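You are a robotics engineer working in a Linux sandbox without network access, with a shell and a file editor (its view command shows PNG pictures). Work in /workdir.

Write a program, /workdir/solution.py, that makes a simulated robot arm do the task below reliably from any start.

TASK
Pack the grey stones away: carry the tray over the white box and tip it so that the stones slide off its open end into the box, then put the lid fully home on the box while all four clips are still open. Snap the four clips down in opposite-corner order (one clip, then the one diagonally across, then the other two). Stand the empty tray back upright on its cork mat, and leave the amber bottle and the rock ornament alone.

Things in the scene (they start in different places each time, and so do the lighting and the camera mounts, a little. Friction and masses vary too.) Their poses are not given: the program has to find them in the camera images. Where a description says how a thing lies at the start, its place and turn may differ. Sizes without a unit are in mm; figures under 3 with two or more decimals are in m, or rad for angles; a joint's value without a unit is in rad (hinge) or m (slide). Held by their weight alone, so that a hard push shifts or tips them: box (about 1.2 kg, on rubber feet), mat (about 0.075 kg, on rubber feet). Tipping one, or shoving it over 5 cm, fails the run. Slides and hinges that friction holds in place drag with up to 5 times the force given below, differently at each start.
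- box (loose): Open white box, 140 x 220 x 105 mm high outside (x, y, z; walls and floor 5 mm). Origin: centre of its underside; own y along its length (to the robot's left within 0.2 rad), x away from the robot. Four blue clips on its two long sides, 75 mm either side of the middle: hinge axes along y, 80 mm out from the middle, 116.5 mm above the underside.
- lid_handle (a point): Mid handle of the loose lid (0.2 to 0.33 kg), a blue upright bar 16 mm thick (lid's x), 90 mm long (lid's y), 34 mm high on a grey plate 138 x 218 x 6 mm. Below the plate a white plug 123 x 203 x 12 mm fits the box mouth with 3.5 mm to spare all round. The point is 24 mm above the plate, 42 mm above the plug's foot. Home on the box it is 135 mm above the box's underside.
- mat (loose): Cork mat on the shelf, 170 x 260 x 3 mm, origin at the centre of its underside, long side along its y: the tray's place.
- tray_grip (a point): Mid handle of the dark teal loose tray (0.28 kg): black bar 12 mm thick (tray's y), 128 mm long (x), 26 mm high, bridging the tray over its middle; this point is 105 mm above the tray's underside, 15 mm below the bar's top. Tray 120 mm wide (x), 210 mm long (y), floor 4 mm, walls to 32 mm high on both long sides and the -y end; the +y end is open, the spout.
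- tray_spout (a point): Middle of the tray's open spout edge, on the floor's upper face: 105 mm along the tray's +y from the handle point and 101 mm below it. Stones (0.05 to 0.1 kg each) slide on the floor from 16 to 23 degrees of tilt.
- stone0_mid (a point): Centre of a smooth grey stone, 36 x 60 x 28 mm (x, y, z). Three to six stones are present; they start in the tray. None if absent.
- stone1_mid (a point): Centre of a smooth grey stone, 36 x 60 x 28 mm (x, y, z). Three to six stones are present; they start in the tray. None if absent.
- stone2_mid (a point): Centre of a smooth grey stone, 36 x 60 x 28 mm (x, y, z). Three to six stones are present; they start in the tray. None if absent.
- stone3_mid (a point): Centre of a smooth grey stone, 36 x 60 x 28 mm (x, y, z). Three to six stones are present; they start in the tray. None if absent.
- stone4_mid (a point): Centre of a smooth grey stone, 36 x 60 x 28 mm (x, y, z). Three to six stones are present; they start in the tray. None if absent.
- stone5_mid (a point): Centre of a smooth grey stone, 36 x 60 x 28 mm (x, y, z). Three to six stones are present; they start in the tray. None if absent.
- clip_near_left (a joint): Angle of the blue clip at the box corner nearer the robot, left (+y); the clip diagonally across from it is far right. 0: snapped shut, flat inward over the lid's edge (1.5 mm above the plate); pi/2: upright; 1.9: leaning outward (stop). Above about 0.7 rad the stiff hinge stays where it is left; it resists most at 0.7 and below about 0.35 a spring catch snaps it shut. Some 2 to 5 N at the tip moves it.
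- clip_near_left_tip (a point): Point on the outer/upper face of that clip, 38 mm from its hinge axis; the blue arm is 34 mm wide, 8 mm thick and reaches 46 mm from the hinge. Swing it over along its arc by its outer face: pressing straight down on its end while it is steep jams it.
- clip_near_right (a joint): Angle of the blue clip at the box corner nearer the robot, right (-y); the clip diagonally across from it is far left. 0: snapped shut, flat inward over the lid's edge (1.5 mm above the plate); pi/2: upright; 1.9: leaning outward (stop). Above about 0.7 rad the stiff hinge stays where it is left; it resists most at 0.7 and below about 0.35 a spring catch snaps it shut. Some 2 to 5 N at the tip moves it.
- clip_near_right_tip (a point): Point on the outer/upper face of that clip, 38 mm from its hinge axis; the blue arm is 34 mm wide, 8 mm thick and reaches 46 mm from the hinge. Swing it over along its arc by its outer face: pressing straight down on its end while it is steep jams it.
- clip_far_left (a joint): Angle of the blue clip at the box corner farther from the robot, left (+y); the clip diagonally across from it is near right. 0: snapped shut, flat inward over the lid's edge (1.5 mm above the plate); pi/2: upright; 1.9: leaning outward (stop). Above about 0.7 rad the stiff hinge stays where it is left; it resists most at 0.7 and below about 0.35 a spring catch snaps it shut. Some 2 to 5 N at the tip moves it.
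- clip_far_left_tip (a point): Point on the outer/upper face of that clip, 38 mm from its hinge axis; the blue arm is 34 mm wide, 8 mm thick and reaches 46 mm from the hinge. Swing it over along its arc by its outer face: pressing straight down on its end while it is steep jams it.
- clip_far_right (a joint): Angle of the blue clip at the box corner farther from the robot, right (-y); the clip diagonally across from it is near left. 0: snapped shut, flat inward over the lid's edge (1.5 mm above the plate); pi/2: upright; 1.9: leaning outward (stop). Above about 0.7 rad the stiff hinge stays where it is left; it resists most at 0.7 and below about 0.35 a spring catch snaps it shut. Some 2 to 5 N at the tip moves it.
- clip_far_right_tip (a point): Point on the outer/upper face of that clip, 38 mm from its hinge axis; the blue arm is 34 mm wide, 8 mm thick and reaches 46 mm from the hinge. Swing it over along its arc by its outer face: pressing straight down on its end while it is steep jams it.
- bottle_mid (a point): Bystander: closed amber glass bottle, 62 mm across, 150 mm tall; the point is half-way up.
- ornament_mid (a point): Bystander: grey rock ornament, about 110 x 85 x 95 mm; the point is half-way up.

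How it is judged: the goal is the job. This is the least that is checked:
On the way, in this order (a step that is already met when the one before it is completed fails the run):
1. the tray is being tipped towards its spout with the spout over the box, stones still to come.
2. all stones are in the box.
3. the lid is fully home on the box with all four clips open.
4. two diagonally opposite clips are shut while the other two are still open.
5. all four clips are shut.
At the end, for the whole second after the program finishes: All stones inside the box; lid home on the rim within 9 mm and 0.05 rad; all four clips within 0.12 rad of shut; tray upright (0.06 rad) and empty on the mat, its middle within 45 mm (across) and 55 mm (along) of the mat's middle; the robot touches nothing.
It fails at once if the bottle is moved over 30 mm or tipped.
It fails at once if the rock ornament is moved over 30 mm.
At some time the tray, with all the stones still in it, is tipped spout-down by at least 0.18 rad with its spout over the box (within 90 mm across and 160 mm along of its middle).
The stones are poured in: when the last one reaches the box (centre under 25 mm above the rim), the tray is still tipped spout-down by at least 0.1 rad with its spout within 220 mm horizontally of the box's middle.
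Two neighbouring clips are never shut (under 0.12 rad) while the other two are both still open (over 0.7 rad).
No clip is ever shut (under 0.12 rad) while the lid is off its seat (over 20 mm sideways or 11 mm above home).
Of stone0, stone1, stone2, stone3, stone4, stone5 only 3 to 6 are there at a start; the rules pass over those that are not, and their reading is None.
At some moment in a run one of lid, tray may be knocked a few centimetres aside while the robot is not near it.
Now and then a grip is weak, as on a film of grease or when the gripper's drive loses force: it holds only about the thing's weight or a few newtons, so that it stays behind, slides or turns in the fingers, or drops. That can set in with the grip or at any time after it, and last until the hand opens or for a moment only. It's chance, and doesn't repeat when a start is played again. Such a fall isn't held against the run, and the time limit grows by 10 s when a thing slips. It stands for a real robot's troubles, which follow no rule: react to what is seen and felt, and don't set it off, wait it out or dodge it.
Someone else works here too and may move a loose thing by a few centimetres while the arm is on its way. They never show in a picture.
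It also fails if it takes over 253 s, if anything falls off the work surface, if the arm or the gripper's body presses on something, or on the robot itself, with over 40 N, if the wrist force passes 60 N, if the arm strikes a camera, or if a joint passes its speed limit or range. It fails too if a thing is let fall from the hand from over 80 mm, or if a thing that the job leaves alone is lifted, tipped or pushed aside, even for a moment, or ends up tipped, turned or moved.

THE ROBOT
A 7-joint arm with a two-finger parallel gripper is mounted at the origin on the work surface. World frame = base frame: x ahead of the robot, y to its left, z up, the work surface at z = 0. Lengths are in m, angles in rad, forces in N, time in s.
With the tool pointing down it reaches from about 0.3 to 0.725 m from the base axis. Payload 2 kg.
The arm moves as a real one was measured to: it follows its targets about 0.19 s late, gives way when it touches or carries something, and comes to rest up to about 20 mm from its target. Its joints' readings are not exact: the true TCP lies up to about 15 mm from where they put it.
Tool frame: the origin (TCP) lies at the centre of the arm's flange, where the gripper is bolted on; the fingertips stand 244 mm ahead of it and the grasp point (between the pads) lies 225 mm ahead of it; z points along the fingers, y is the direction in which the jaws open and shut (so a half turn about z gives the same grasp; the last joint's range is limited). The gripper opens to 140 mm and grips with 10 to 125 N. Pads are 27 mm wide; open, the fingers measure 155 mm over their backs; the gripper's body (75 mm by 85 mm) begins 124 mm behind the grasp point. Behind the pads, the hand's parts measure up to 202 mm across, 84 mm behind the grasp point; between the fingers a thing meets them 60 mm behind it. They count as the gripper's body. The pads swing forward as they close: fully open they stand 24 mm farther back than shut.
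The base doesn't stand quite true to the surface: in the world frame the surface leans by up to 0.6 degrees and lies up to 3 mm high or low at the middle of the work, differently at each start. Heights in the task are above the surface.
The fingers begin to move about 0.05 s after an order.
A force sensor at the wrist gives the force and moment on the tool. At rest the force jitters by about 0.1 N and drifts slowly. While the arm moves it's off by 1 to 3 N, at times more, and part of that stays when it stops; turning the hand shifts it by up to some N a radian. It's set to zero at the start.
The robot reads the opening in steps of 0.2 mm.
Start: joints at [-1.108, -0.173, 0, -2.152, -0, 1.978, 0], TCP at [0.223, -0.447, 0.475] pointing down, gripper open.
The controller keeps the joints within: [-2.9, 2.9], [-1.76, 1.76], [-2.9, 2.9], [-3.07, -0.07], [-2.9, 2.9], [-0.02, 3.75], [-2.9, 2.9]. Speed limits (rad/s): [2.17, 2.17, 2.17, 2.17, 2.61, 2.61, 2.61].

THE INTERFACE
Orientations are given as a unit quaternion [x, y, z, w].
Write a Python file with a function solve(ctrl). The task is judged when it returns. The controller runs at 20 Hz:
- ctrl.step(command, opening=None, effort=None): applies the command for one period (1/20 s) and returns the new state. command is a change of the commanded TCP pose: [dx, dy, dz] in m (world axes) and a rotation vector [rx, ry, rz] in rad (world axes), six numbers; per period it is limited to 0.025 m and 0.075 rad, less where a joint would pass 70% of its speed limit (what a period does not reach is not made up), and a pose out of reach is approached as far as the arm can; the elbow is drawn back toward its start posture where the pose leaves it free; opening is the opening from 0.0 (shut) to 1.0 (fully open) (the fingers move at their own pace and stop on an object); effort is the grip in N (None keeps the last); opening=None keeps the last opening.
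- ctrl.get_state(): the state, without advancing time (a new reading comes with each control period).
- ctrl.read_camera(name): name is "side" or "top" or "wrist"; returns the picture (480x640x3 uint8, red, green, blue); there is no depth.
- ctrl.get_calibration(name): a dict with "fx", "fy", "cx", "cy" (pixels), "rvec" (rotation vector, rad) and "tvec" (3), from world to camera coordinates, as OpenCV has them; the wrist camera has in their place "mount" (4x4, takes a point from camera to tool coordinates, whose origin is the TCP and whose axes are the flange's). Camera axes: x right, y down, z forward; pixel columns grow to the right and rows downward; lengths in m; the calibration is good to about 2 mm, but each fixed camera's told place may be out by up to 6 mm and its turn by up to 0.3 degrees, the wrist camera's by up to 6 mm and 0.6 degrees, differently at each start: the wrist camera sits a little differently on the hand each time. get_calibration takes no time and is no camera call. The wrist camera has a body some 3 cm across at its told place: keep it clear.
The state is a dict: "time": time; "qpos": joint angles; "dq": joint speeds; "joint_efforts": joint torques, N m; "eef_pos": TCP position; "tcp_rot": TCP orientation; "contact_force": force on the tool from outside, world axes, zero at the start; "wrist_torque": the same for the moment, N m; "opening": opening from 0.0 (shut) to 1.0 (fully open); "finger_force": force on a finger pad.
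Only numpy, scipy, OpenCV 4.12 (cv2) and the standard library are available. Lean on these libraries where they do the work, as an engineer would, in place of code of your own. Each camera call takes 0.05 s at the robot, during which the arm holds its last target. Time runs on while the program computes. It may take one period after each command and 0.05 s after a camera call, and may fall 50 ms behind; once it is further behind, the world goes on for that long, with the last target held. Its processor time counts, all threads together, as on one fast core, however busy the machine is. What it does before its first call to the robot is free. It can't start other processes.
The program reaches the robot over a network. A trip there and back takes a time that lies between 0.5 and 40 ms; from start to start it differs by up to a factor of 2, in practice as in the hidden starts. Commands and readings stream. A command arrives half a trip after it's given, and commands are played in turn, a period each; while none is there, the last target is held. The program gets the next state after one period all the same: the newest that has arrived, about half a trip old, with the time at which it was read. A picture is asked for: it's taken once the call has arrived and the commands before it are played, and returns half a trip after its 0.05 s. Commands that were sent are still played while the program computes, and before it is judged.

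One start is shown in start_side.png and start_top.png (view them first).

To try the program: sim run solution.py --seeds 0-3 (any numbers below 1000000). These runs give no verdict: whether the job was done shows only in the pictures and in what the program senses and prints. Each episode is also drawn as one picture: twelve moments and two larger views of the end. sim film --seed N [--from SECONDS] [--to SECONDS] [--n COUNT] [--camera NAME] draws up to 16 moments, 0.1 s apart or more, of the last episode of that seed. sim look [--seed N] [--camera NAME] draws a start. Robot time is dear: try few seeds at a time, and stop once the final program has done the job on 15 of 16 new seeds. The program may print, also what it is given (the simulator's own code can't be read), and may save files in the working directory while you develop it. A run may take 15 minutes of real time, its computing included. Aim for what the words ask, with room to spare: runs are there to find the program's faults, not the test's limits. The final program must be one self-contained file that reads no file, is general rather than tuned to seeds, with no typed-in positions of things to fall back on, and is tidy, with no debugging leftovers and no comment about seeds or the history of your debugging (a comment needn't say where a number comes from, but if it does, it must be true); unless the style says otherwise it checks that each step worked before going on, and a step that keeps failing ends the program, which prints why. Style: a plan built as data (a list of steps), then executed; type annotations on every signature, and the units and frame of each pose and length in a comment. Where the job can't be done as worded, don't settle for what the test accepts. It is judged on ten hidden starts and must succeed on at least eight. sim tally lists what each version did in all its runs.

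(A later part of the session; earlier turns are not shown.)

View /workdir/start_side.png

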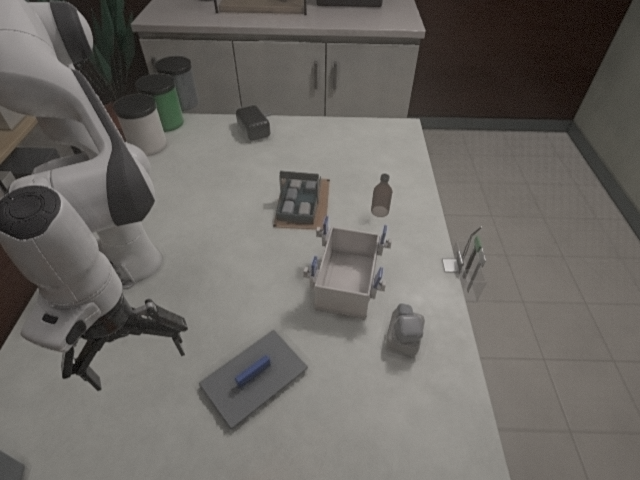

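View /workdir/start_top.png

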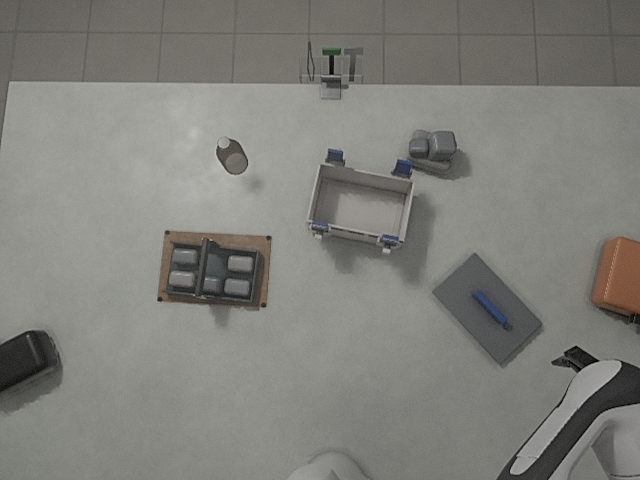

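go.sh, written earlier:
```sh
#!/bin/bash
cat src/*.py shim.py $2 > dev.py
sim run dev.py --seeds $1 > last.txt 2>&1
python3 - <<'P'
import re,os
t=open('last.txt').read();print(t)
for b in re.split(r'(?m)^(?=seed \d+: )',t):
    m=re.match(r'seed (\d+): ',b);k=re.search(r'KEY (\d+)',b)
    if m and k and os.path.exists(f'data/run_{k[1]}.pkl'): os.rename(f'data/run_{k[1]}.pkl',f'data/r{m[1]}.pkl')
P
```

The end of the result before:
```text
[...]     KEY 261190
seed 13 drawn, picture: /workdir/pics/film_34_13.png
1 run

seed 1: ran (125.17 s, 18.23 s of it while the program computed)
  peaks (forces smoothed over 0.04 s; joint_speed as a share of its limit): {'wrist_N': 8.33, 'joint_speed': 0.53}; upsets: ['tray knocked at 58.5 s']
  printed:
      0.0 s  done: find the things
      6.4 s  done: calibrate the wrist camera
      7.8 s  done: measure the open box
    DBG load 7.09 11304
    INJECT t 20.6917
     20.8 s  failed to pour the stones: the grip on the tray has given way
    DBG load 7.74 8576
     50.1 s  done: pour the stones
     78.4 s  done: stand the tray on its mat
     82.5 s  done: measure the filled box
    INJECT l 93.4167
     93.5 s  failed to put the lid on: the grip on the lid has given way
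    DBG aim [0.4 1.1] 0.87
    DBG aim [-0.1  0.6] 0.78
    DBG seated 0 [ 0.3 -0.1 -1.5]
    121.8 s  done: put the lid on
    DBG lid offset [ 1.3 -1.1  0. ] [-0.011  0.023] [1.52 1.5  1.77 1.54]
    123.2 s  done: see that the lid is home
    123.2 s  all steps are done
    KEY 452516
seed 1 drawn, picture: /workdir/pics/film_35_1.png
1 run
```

```bash
cd /workdir && wc -l src/*.py && cat src/1_vision.py
```

```bash
cd /workdir && cat src/2_arm.py
```

```bash
cd /workdir && head -c 28000 src/3_job.py
```

```bash
cd /workdir && tail -c +28001 src/3_job.py; cat go.sh shim.py drop_now.py mk.py ed.py ends.py
```

```text
  537 src/1_vision.py
  169 src/2_arm.py
  659 src/3_job.py
 1365 total
"""Pour the stones from the tray into the box, put the tray back, fit the lid, snap the clips.

Conventions, unless a comment says otherwise: lengths are in m, angles in rad, forces in N and
times in s. A pose is a 4x4 matrix that takes points from a thing's own frame to the world (base)
frame. The "hand" frame has the tool's axes and its origin at the grasp point.

Things are found by fitting the outlines of block models to the pictures: roughly in the fixed
cameras, then from close by in the wrist camera, where the error of the joint readings cancels.
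The job itself is the list PLAN at the end of the file.
"""
from __future__ import annotations

import contextlib
import itertools
from collections import deque
from functools import partial
from operator import attrgetter
from typing import Any, Callable, NamedTuple, Sequence

import cv2
import numpy as np
from scipy.optimize import least_squares
from scipy.spatial.transform import Rotation

Array = np.ndarray

# ---------------------------------------------------------------------------------- dimensions

# Gripper: m, along the tool's z from the flange.
GRASP_DEPTH = 0.225
TIP_DEPTH_SHUT = 0.244
TIP_DEPTH_OPEN = 0.220
FULL_GAP = 0.140  # m between the open pads, along the tool's y

# Box: m, box frame (origin in the middle of the underside).
RIM_HEIGHT = 0.105
HINGE = (0.080, 0.075, 0.1165)  # middle of the far left clip's hinge
CLIP_SIDES = {"near left": (-1, 1), "far right": (1, -1),
              "near right": (-1, -1), "far left": (1, 1)}  # signs of x and y
CLIP_NAMES = list(CLIP_SIDES)

# Lid: m, lid frame (origin in the middle of the plug's foot).
PLUG_HEIGHT = 0.012

# Tray: m, tray frame (origin in the middle of the underside).
SPOUT = (0.0, 0.105, 0.004)
MAT_THICKNESS = 0.003  # m


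class StepFailed(Exception):
    """A step did not have the result it should have had."""


class Blocked(StepFailed):
    """A move met something that should not have been there."""


class BeyondRepair(StepFailed):
    """Trying again would not help, or would do harm."""


# ------------------------------------------------------------------------------------ geometry

def shift(x: float = 0.0, y: float = 0.0, z: float = 0.0) -> Array:
    """Pure translation (m)."""
    pose = np.eye(4)
    pose[:3, 3] = x, y, z
    return pose


def turn(x: float = 0.0, y: float = 0.0, z: float = 0.0) -> Array:
    """Pure rotation by a rotation vector (rad)."""
    pose = np.eye(4)
    pose[:3, :3] = cv2.Rodrigues(np.array([x, y, z], float))[0]
    return pose


def nudged(pose: Array, change: Sequence[float]) -> Array:
    """The pose moved (3 numbers, m) and turned about its origin (3 numbers, rad), world axes."""
    result = turn(*change[3:6]) @ pose
    result[:3, 3] = pose[:3, 3] + change[:3]
    return result


def difference(to: Array, start: Array) -> Array:
    """The change (m, rad; world axes) with which nudged() takes one pose to the other."""
    rotation = Rotation.from_matrix(to[:3, :3] @ start[:3, :3].T)
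    return np.r_[to[:3, 3] - start[:3, 3], rotation.as_rotvec()]


def transform(pose: Array, points: Array) -> Array:
    """Points (..., 3; m) taken from the pose's own frame to its parent frame."""
    return points @ pose[:3, :3].T + pose[:3, 3]


def yaw_of(pose: Array) -> float:
    """Heading (rad) of the pose's x axis about the parent frame's z."""
    return float(np.arctan2(pose[1, 0], pose[0, 0]))


def tilt_of(pose: Array) -> float:
    """Angle (rad) between the pose's z axis and the parent frame's."""
    return float(np.arccos(np.clip(pose[2, 2], -1.0, 1.0)))


def upright(pose: Array, pivot: float = 0.0) -> Array:
    """The pose without its tilt, righted about the point pivot (m) up its own z."""
    return shift(*pose[:3, 3] + pivot * pose[:3, 2]) @ turn(z=yaw_of(pose)) @ shift(z=-pivot)


def tip_depth(gap: float) -> float:
    """How far (m, tool z) the fingertips stand ahead of the flange with the pads gap (m) apart."""
    return TIP_DEPTH_SHUT - (TIP_DEPTH_SHUT - TIP_DEPTH_OPEN) * (gap / FULL_GAP) ** 2.4


# -------------------------------------------------------------------------------------- models

# Weights of red, green and blue that score a surface higher than what lies around it.
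COLOURS = {"blue": (-1.0, 0.0, 1.0), "dark": (-0.33, -0.34, -0.33), "teal": (-1.3, 0.3, 0.55),
           "cork": (1.0, 0.0, -1.0), "white": (0.7, 0.7, 0.7), "glossy": (0.33, 0.34, 0.33)}
EITHER_WAY = "glossy"  # this one may also score lower than its surroundings


class Block(NamedTuple):
    """A cuboid part of a thing."""
    frame: Array  # pose of its centre in the thing's frame
    half: Array  # m, half sizes along its own axes
    colour: str | None  # key of COLOURS; None if it only hides what is behind it


class Thing(NamedTuple):
    """A model and where it is believed to be."""
    name: str
    model: Callable[[Array], list[Block]]  # hinge angles -> blocks
    pose: Array  # world frame
    angles: Array = np.zeros(0)  # rad; the box's clips in the order of CLIP_NAMES
    support: float = 0.0  # share of the visible outline that the pictures confirmed

    def blocks(self) -> list[Block]:
        """The blocks with their poses in the world frame."""
        return [part._replace(frame=self.pose @ part.frame) for part in self.model(self.angles)]


SUPPORT = attrgetter("support")


def block(centre: Sequence[float], size: Sequence[float], colour: str | None) -> Block:
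    """Block along the thing's axes; centre and full size in m, thing's frame."""
    return Block(shift(*centre), np.array(size) / 2, colour)


def clip_frame(name: str, angle: float) -> Array:
    """Pose of a clip in the box frame: origin on the hinge, x along the arm, z its outer face."""
    side_x, side_y = CLIP_SIDES[name]
    inward = turn(z=np.pi if side_x > 0 else 0.0)
    return shift(side_x * HINGE[0], side_y * HINGE[1], HINGE[2]) @ inward @ turn(y=-angle)


def clip_block(name: str, angle: float) -> Block:
    """The blue arm of a clip at an angle (rad), at the size it has in pictures (m, box frame)."""
    half = np.array([0.0240, 0.0157, 0.0035])
    return Block(clip_frame(name, angle) @ shift(x=0.0212), half, "blue")


def box_model(angles: Array) -> list[Block]:
    """Clips, walls and the bright upper faces of the walls (m, box frame)."""
    parts = [clip_block(name, angle) for name, angle in zip(CLIP_NAMES, angles)]
    for side in (-1, 1):
        for centre, size in (((side * 0.0675, 0.0), (0.005, 0.220)),
                             ((0.0, side * 0.1075), (0.130, 0.005))):
            parts.append(block((*centre, RIM_HEIGHT), (*size, 0.0), "white"))
            parts.append(block((*centre, 0.052), (*size, 0.104), None))
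    return parts


def lid_model(_angles: Array) -> list[Block]:
    """Plug, plate and handle (m, lid frame)."""
    return [block((0, 0, 0.006), (0.123, 0.203, PLUG_HEIGHT), None),
            block((0, 0, 0.015), (0.138, 0.218, 0.006), "glossy"),
            block((0, 0, 0.035), (0.016, 0.090, 0.034), "blue")]


def tray_model(_angles: Array) -> list[Block]:
    """Floor, end wall, handle, side walls and the handle's posts (m, tray frame)."""
    parts = [block((0, 0, 0.002), (0.120, 0.210, 0.004), "teal"),
             block((0, -0.103, 0.016), (0.120, 0.004, 0.032), "teal"),
             block((0, 0, 0.107), (0.128, 0.012, 0.026), "teal")]
    for side in (-1, 1):
        parts.append(block((side * 0.058, 0, 0.016), (0.004, 0.210, 0.032), "teal"))
        parts.append(block((side * 0.062, 0, 0.060), (0.004, 0.028, 0.110), None))
    return parts


def mat_model(_angles: Array) -> list[Block]:
    """The cork sheet (m, mat frame)."""
    return [block((0, 0, MAT_THICKNESS / 2), (0.170, 0.260, MAT_THICKNESS), "cork")]


def open_pads_model(_angles: Array) -> list[Block]:
    """The two open pads, at the size they have in the pictures, and their roots (m, tool frame)."""
    return [block((0, side * 0.0742, TIP_DEPTH_OPEN - back), (0.0258, 0.0064, 0.036), colour)
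            for side in (-1, 1) for back, colour in ((0.018, "dark"), (0.054, None))]


# -------------------------------------------------------------------------------------- vision

class View:
    """A picture with its camera, and a mask of the pixels that the gripper leaves free."""

    def __init__(self, picture: Array, calibration: dict[str, Any], pose: Array) -> None:
        exposure = 160.0 / np.percentile(picture[::8, ::8], 75, axis=(0, 1))
        self.image = cv2.GaussianBlur(picture * exposure.astype(np.float32), (0, 0), 0.7)
        self.focal = np.array([calibration["fx"], calibration["fy"]])  # pixels
        self.centre = np.array([calibration["cx"], calibration["cy"]])  # pixels
        self.pose = pose  # of the camera, world frame
        self.channels: dict[str, Array] = {}
        self.free = np.zeros(picture.shape[:2], np.uint8)
        self.free[4:-4, 4:-4] = 1

    def project(self, points: Array) -> Array:
        """Pixels (..., 2) of points (..., 3; m, world frame)."""
        local = (points - self.pose[:3, 3]) @ self.pose[:3, :3]
        return local[..., :2] / np.maximum(local[..., 2:], 0.01) * self.focal + self.centre

    def rays(self, pixels: Array) -> Array:
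        """Unit directions (world axes) of the lines of sight through pixels (N, 2)."""
        rays = np.c_[(pixels - self.centre) / self.focal, np.ones(len(pixels))]
        return rays @ self.pose[:3, :3].T / np.linalg.norm(rays, axis=1, keepdims=True)

    def on_plane(self, pixels: Array, height: float) -> Array:
        """Points (m, world frame) seen at pixels (N, 2), given that their z is height (m)."""
        rays = self.rays(pixels)
        return self.pose[:3, 3] + rays * (height - self.pose[2, 3]) / rays[:, 2:]

    def channel(self, colour: str) -> Array:
        """How much each pixel looks like one of COLOURS."""
        if colour not in self.channels:
            channel = cv2.transform(self.image, np.array([COLOURS[colour]]))
            if colour == "blue":  # paint over the white stripes on the clips
                channel = cv2.morphologyEx(channel, cv2.MORPH_CLOSE, np.ones((9, 9), np.uint8))
            if colour == "teal":  # no edges between the tray's lit and shaded faces
                channel = np.minimum(channel, -15.0)
            self.channels[colour] = channel
        return self.channels[colour]

    def mask_gripper(self, tool: Array, gap: float) -> None:
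        """Mark the gripper's pixels; tool: flange pose, world frame; gap: m between the pads."""
        inner, tip = gap / 2, tip_depth(gap)
        # Each piece joins two rectangles: (half width in x, least y, most y, z), m, tool frame.
        knuckle = (0.016, inner, inner + 0.028, tip - 0.078)
        pieces = [((0.014, inner, inner + 0.008, tip), (0.014, inner, inner + 0.012, tip - 0.07)),
                  (knuckle, (0.018, 0.006, 0.068, 0.080)),
                  ((0.018, 0.0, 0.040, 0.090), (0.030, 0.0, 0.060, 0.060))]
        for side, piece in itertools.product((-1, 1), pieces):
            corners = np.array([(sign * half, side * y, z) for half, low, high, z in piece
                                for sign in (-1, 1) for y in (low, high)])
            hull = cv2.convexHull(self.project(transform(tool, corners)).astype(np.int32))
            cv2.fillConvexPoly(self.free, hull, 0)
            cv2.polylines(self.free, [hull], True, 0, 7)


def sample(image: Array, pixels: Array) -> Array:
    """Image values at pixels (N, M, 2); zero outside the image."""
    return cv2.remap(image, pixels.astype(np.float32), None, cv2.INTER_LINEAR)


def hit_distance(part: Block, origin: Array, rays: Array) -> Array:
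    """Distance (m) along each unit ray from origin (world frame) to the block; inf on a miss."""
    start = (origin - part.frame[:3, 3]) @ part.frame[:3, :3]
    local = rays @ part.frame[:3, :3] + 1e-12
    low, high = (-part.half - start) / local, (part.half - start) / local
    enter, leave = np.minimum(low, high).max(axis=1), np.maximum(low, high).min(axis=1)
    return np.where((enter <= leave) & (enter > 0), enter, np.inf)


class Outline(NamedTuple):
    """Points along the visible outline of a thing in one view."""
    owner: Array  # index of the block each point lies on
    local: Array  # m, that block's frame
    points: Array  # m, world frame
    normals: Array  # outward unit vectors in the picture
    colours: Array  # keys of COLOURS


def silhouette(part: Block, eye: Array, spacing: float) -> tuple[Array, Array]:
    """Points spacing (m) apart on the edges that bound a block seen from eye (m, world frame),
    and the edges' directions, both in the block's frame."""
    eye = (eye - part.frame[:3, 3]) @ part.frame[:3, :3]
    points, directions = [np.zeros((0, 3))], [np.zeros((0, 3))]
    for along, sign_a, sign_b in itertools.product(range(3), (-1, 1), (-1, 1)):
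        a, b = (along + 1) % 3, (along + 2) % 3
        count = int(round(2 * part.half[along] / spacing))
        if count and (sign_a * eye[a] > part.half[a]) != (sign_b * eye[b] > part.half[b]):
            edge = np.empty((count, 3))
            edge[:, along] = (2 * np.arange(count) + 1) / count - 1
            edge[:, a], edge[:, b] = sign_a, sign_b
            points.append(edge * part.half)
            directions.append(np.tile(np.eye(3)[along], (count, 1)))
    return np.vstack(points), np.vstack(directions)


def outline(parts: list[Block], view: View, screens: list[Block], spacing: float) -> Outline:
    """Outline of the coloured parts, a point every spacing (m), without the stretches that are
    hidden by a part, a screen or the gripper, or that border on a part of the same colour."""
    eye = view.pose[:3, 3]
    rows = []
    for index, part in enumerate(parts):
        if part.colour is not None:
            local, directions = silhouette(part, eye, spacing)
            points = transform(part.frame, local)
            pixels = view.project(points)
            along = view.project(transform(part.frame, local + 1e-4 * directions)) - pixels
            normals = along[:, ::-1] * (1, -1) / (np.linalg.norm(along, axis=1)[:, None] + 1e-12)
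            outward = np.sum(normals * (pixels - view.project(part.frame[:3, 3])), axis=1)
            rows.append((np.full(len(local), index), local, points,
                         normals * np.sign(outward)[:, None], np.full(len(local), part.colour)))
    edge = Outline(*map(np.concatenate, zip(*rows)))
    pixels = view.project(edge.points)
    reach = np.linalg.norm(edge.points - eye, axis=1) - 0.002
    on_edge, beside = view.rays(pixels), view.rays(pixels + 1.5 * edge.normals)
    keep = sample(view.free, pixels[None])[0] > 0
    for part in parts + screens:
        keep &= hit_distance(part, eye, on_edge) > reach
    for part in parts:
        if part.colour is not None:
            keep &= (edge.colours != part.colour) | np.isinf(hit_distance(part, eye, beside))
    return Outline(*(field[keep] for field in edge))


def slope_images(view: View, colours: Sequence[str], near: Array,
                 width: float) -> dict[str, Array]:
    """Gradients of colour channels, blurred by width (m) at the point near (m, world frame), and
    scaled so that a clear edge reaches 1."""
    blur = width * view.focal[0] / np.linalg.norm(near - view.pose[:3, 3])  # pixels
    slopes = {}
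    for colour in set(colours):
        smooth = cv2.GaussianBlur(view.channel(colour), (0, 0), blur)
        slopes[colour] = cv2.merge([cv2.Sobel(smooth, -1, dx, 1 - dx, scale=(blur + 1) / 128)
                                    for dx in (1, 0)])
    return slopes


def edge_score(edge: Outline, pixels: Array, slopes: dict[str, Array]) -> Array:
    """Mean evidence for each of M placings (pixels: M, N, 2) of an outline of N points."""
    score = np.zeros(len(pixels))
    for colour, slope in slopes.items():
        own = edge.colours == colour
        if own.any():
            fall = -np.einsum("mnk,nk->mn", sample(slope, pixels[:, own]), edge.normals[own])
            score += np.tanh(np.abs(fall) if colour == EITHER_WAY else fall).sum(axis=1)
    return score / (len(edge.points) + 10)


def grid(span: float, pitch: float) -> Array:
    """Values pitch apart from -span to span."""
    return pitch * np.arange(-round(span / pitch), round(span / pitch) + 1)


def search(thing: Thing, view: View, screens: list[Block], span: float, yaw_span: float,
           height_span: float = 0.0, pitch: float = 0.005) -> Thing:
    """Best pose on a grid of pitch (m) about the thing's: within span (m, world x and y),
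    yaw_span (rad) and height_span (m, world z)."""
    across = grid(span, pitch)
    moves = np.array(list(itertools.product(across, across, grid(height_span, pitch))))
    colours = [part.colour for part in thing.blocks() if part.colour]
    slopes = slope_images(view, colours, thing.pose[:3, 3], 0.6 * pitch)
    found = []
    for yaw in grid(yaw_span, 10 * pitch):
        turned = thing._replace(pose=nudged(thing.pose, (0, 0, 0, 0, 0, yaw)))
        edge = outline(turned.blocks(), view, screens, 0.012)
        scores = edge_score(edge, view.project(edge.points + moves[:, None]), slopes)
        found.append(turned._replace(pose=shift(*moves[scores.argmax()]) @ turned.pose,
                                     support=scores.max()))
    return max(found, key=SUPPORT)


def match_edges(edge: Outline, view: View, reach: int) -> tuple[Array, Array]:
    """Offset (pixels, along the normal) from each outline point to the best edge in the picture
    within reach (pixels), and whether there is one."""
    if len(edge.points) == 0:
        return np.zeros(0), np.zeros(0, bool)
    offsets = np.arange(-reach - 2, reach + 3)
    lines = view.project(edge.points)[:, None] + offsets[:, None] * edge.normals[:, None]
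    profile = np.zeros(lines.shape[:2])
    for colour in set(edge.colours):
        own = edge.colours == colour
        profile[own] = sample(view.channel(colour), lines[own])
    fall = (profile[:, :-2] - profile[:, 2:]) / 2
    fall = np.where((edge.colours == EITHER_WAY)[:, None], np.abs(fall), fall)
    before, here, after = fall[:, :-2], fall[:, 1:-1], fall[:, 2:]
    peak = (here >= before) & (here > after) & (here > 3.0) & (sample(view.free, lines)[:, 2:-2] > 0)
    merit = np.sqrt(peak * np.abs(here)) * np.exp(-0.5 * (offsets[2:-2] / reach) ** 2)
    best = np.arange(len(merit)), merit.argmax(axis=1)
    bend = np.minimum(before[best] - 2 * here[best] + after[best], -1e-6)
    return best[1] - reach + 0.5 * (before[best] - after[best]) / bend, peak[best]


def refine(thing: Thing, view: View, screens: list[Block], doubt: Sequence[float],
           angle_doubt: float = 0.2) -> Thing:
    """Fit pose and hinge angles to the edges in the picture. The doubts are the standard
    deviations of the pose (m, rad; its own axes) and the angles (rad) that the thing comes with."""
    spread = np.r_[doubt, np.full(len(thing.angles), angle_doubt)]

    def changed(values: Array) -> Thing:
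        pose = thing.pose @ shift(*values[:3]) @ turn(*values[3:6])
        return thing._replace(pose=pose, angles=thing.angles + values[6:])

    def residuals(values: Array, edge: Outline, targets: Array) -> Array:
        frames = np.array([part.frame for part in changed(values).blocks()])[edge.owner]
        points = np.einsum("nij,nj->ni", frames[:, :3, :3], edge.local) + frames[:, :3, 3]
        miss = np.sum((view.project(points) - targets) * edge.normals, axis=1)  # pixels
        # A Cauchy loss for the edges, but not for the prior.
        return np.r_[0.7 * np.sign(miss) * np.sqrt(np.log1p(miss ** 2)), values / spread]

    values, support = np.zeros(len(spread)), 0.0
    for reach in (7, 4, 2, 2):  # pixels
        edge = outline(changed(values).blocks(), view, screens, 0.004)
        offset, found = match_edges(edge, view, reach)
        targets = view.project(edge.points) + offset[:, None] * edge.normals
        support = np.sum(found * np.clip(1 - (offset / 3) ** 2, 0, 1)) / max(len(found), 30)
        matches = Outline(*(field[found] for field in edge)), targets[found]
        values = least_squares(residuals, values, args=matches, x_scale=spread,
                               max_nfev=8, ftol=1e-3).x
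    return changed(values)._replace(support=float(support))


def read_clips(box: Thing, view: View, screens: list[Block]) -> Thing:
    """The box with the clip angles, out of their whole range, that fit the picture best."""
    slopes = slope_images(view, ["blue"], box.pose[:3, 3], 0.002)

    def evidence(name: str, angle: float) -> float:
        part = clip_block(name, angle)
        edge = outline([part._replace(frame=box.pose @ part.frame)], view, screens, 0.004)
        return edge_score(edge, view.project(edge.points)[None], slopes)[0]

    angles = [max(np.arange(0.0, 1.95, 0.1), key=partial(evidence, name)) for name in CLIP_NAMES]
    return box._replace(angles=np.array(angles))


def blobs(view: View, colour: str, height: float) -> list[Array]:
    """Middles (m, world frame) of the patches of a colour within the arm's reach, taking them to
    lie at z = height (m)."""
    mask = (cv2.GaussianBlur(view.channel(colour), (0, 0), 1.0) > 20).astype(np.uint8)
    mask = cv2.morphologyEx(mask, cv2.MORPH_CLOSE, np.ones((5, 5), np.uint8))
    contours, _ = cv2.findContours(mask, cv2.RETR_EXTERNAL, cv2.CHAIN_APPROX_SIMPLE)
    pixels = [cv2.minAreaRect(contour)[0] for contour in contours if cv2.contourArea(contour) > 20]
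    points = view.on_plane(np.reshape(pixels, (-1, 2)), height)
    return [point for point in points if 0.25 < np.hypot(point[0], point[1]) < 0.85]


# Standard deviations of a pose before a fit: along (m) and about (rad) the thing's own x, y, z.
ON_SURFACE = (0.03, 0.03, 0.002, 0.003, 0.003, 0.2)
STANDING = (0.03, 0.03, 0.003, 0.005, 0.005, 0.2)
ANY_LEVEL = (0.03, 0.03, 0.02, 0.005, 0.005, 0.2)
SAME_LEVEL = (0.03, 0.03, 0.0003, 0.001, 0.001, 0.2)
UNMOVED = (0.002, 0.002, 0.0003, 0.001, 0.001, 0.001)
ANY_TILT = (0.02, 0.02, 0.02, 0.1, 0.1, 0.1)
MIN_SUPPORT = 0.5


def fit_near(thing: Thing, top: View, place: Array, span: float, yaw_span: float) -> Thing:
    """Best fit in the top view within span (m) of place (m, world frame) and within yaw_span
    (rad) of the world's axes."""
    guess = thing._replace(pose=shift(place[0], place[1]))
    return refine(search(guess, top, [], span, yaw_span), top, [], ON_SURFACE)


def best_fit(fits: list[Thing], name: str) -> Thing:
    """The fit with the most support, which must be believable."""
    best = max(fits, key=SUPPORT, default=None)
    if best is None or best.support < MIN_SUPPORT:
        raise StepFailed(f"the {name} cannot be made out in the pictures")
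    return best


def refine_widely(guesses: list[Thing], view: View, screens: list[Block],
                  doubt: Sequence[float], angle_doubt: float = 0.2) -> Thing:
    """Best fit from several guesses. A poor fit may have caught the edge of a shadow, so it is
    tried again from a little to each side."""
    fits = [refine(guess, view, screens, doubt, angle_doubt) for guess in guesses]
    best = int(np.argmax([fit.support for fit in fits]))
    asides = np.diag(np.minimum(2 * np.array(doubt[:3]), 0.007))  # m, the thing's axes
    for aside in (*asides, *-asides):
        if max(fit.support for fit in fits) < 0.8:
            guess = guesses[best]._replace(pose=guesses[best].pose @ shift(*aside))
            fits.append(refine(guess, view, screens, doubt, angle_doubt))
    return best_fit(fits, guesses[0].name)


def find_lid(top: View) -> Thing:
    """Find the lid, lying on the surface, from its blue handle."""
    lid = Thing("lid", lid_model, shift())
    return best_fit([fit_near(lid, top, place, 0.01, np.pi / 2)
                     for place in blobs(top, "blue", 0.04)], "lid")


def find_box(top: View, lid: Thing) -> Thing:
    """Find the box amid the blue patches that are not the lid's handle."""
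    box = Thing("box", box_model, shift(), np.full(len(CLIP_NAMES), 1.7))
    clips = [place for place in blobs(top, "blue", 0.14)
             if np.linalg.norm(place[:2] - lid.pose[:2, 3]) > 0.08]
    return best_fit([fit_near(box, top, np.mean(clips, axis=0), 0.09, 0.3)] if clips else [], "box")


def find_tray_and_mat(top: View) -> tuple[Thing, Thing]:
    """Find the cork-coloured patch on which the tray stands, its spout to the robot's left."""
    places = blobs(top, "cork", 0.0)
    mats = [fit_near(Thing("mat", mat_model, shift()), top, place, 0.05, 0.8) for place in places]
    trays = [fit_near(Thing("tray", tray_model, shift()), top, mat.pose[:3, 3], 0.05, 0.8)
             for mat in mats]
    if not mats:
        raise StepFailed("there is no cork mat in the top view")
    best = int(np.argmax([mat.support + tray.support for mat, tray in zip(mats, trays)]))
    return best_fit([trays[best]], "tray"), best_fit([mats[best]], "mat")


def resting(thing: Thing, pose: Array, level: float) -> Thing:
    """The thing at pose (world frame), moved up or down until its lowest corner is at level (m)."""
    lowest = min(part.frame[2, 3] - np.abs(part.frame[2, :3]) @ part.half
                 for part in thing._replace(pose=pose).blocks())
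    return thing._replace(pose=shift(z=level - lowest) @ pose)


def find_fallen(thing: Thing, view: View, box: Thing) -> Thing:
    """Find a thing that fell from about its pose: on the surface, against the box, or on it."""
    surface, level = box.pose[2, 3], upright(thing.pose)
    guesses = []
    for height, steepest in ((surface, 1.05), (surface + RIM_HEIGHT - 0.005, 0.45)):
        angles = grid(steepest, 0.15)
        tilts = [turn(x=angle) for angle in angles] + [turn(y=angle) for angle in angles if angle]
        guesses += [search(resting(thing, level @ tilt, height), view, [], 0.16, 0.7, pitch=0.01)
                    for tilt in tilts]
    fits = []
    for guess in sorted(guesses, key=SUPPORT)[-10:]:
        guess = search(guess, view, box.blocks(), 0.015, 0.1, 0.015)
        fits.append(refine(refine(guess, view, box.blocks(), ANY_TILT), view, box.blocks(), ANY_TILT))
    return best_fit(fits, thing.name)
```

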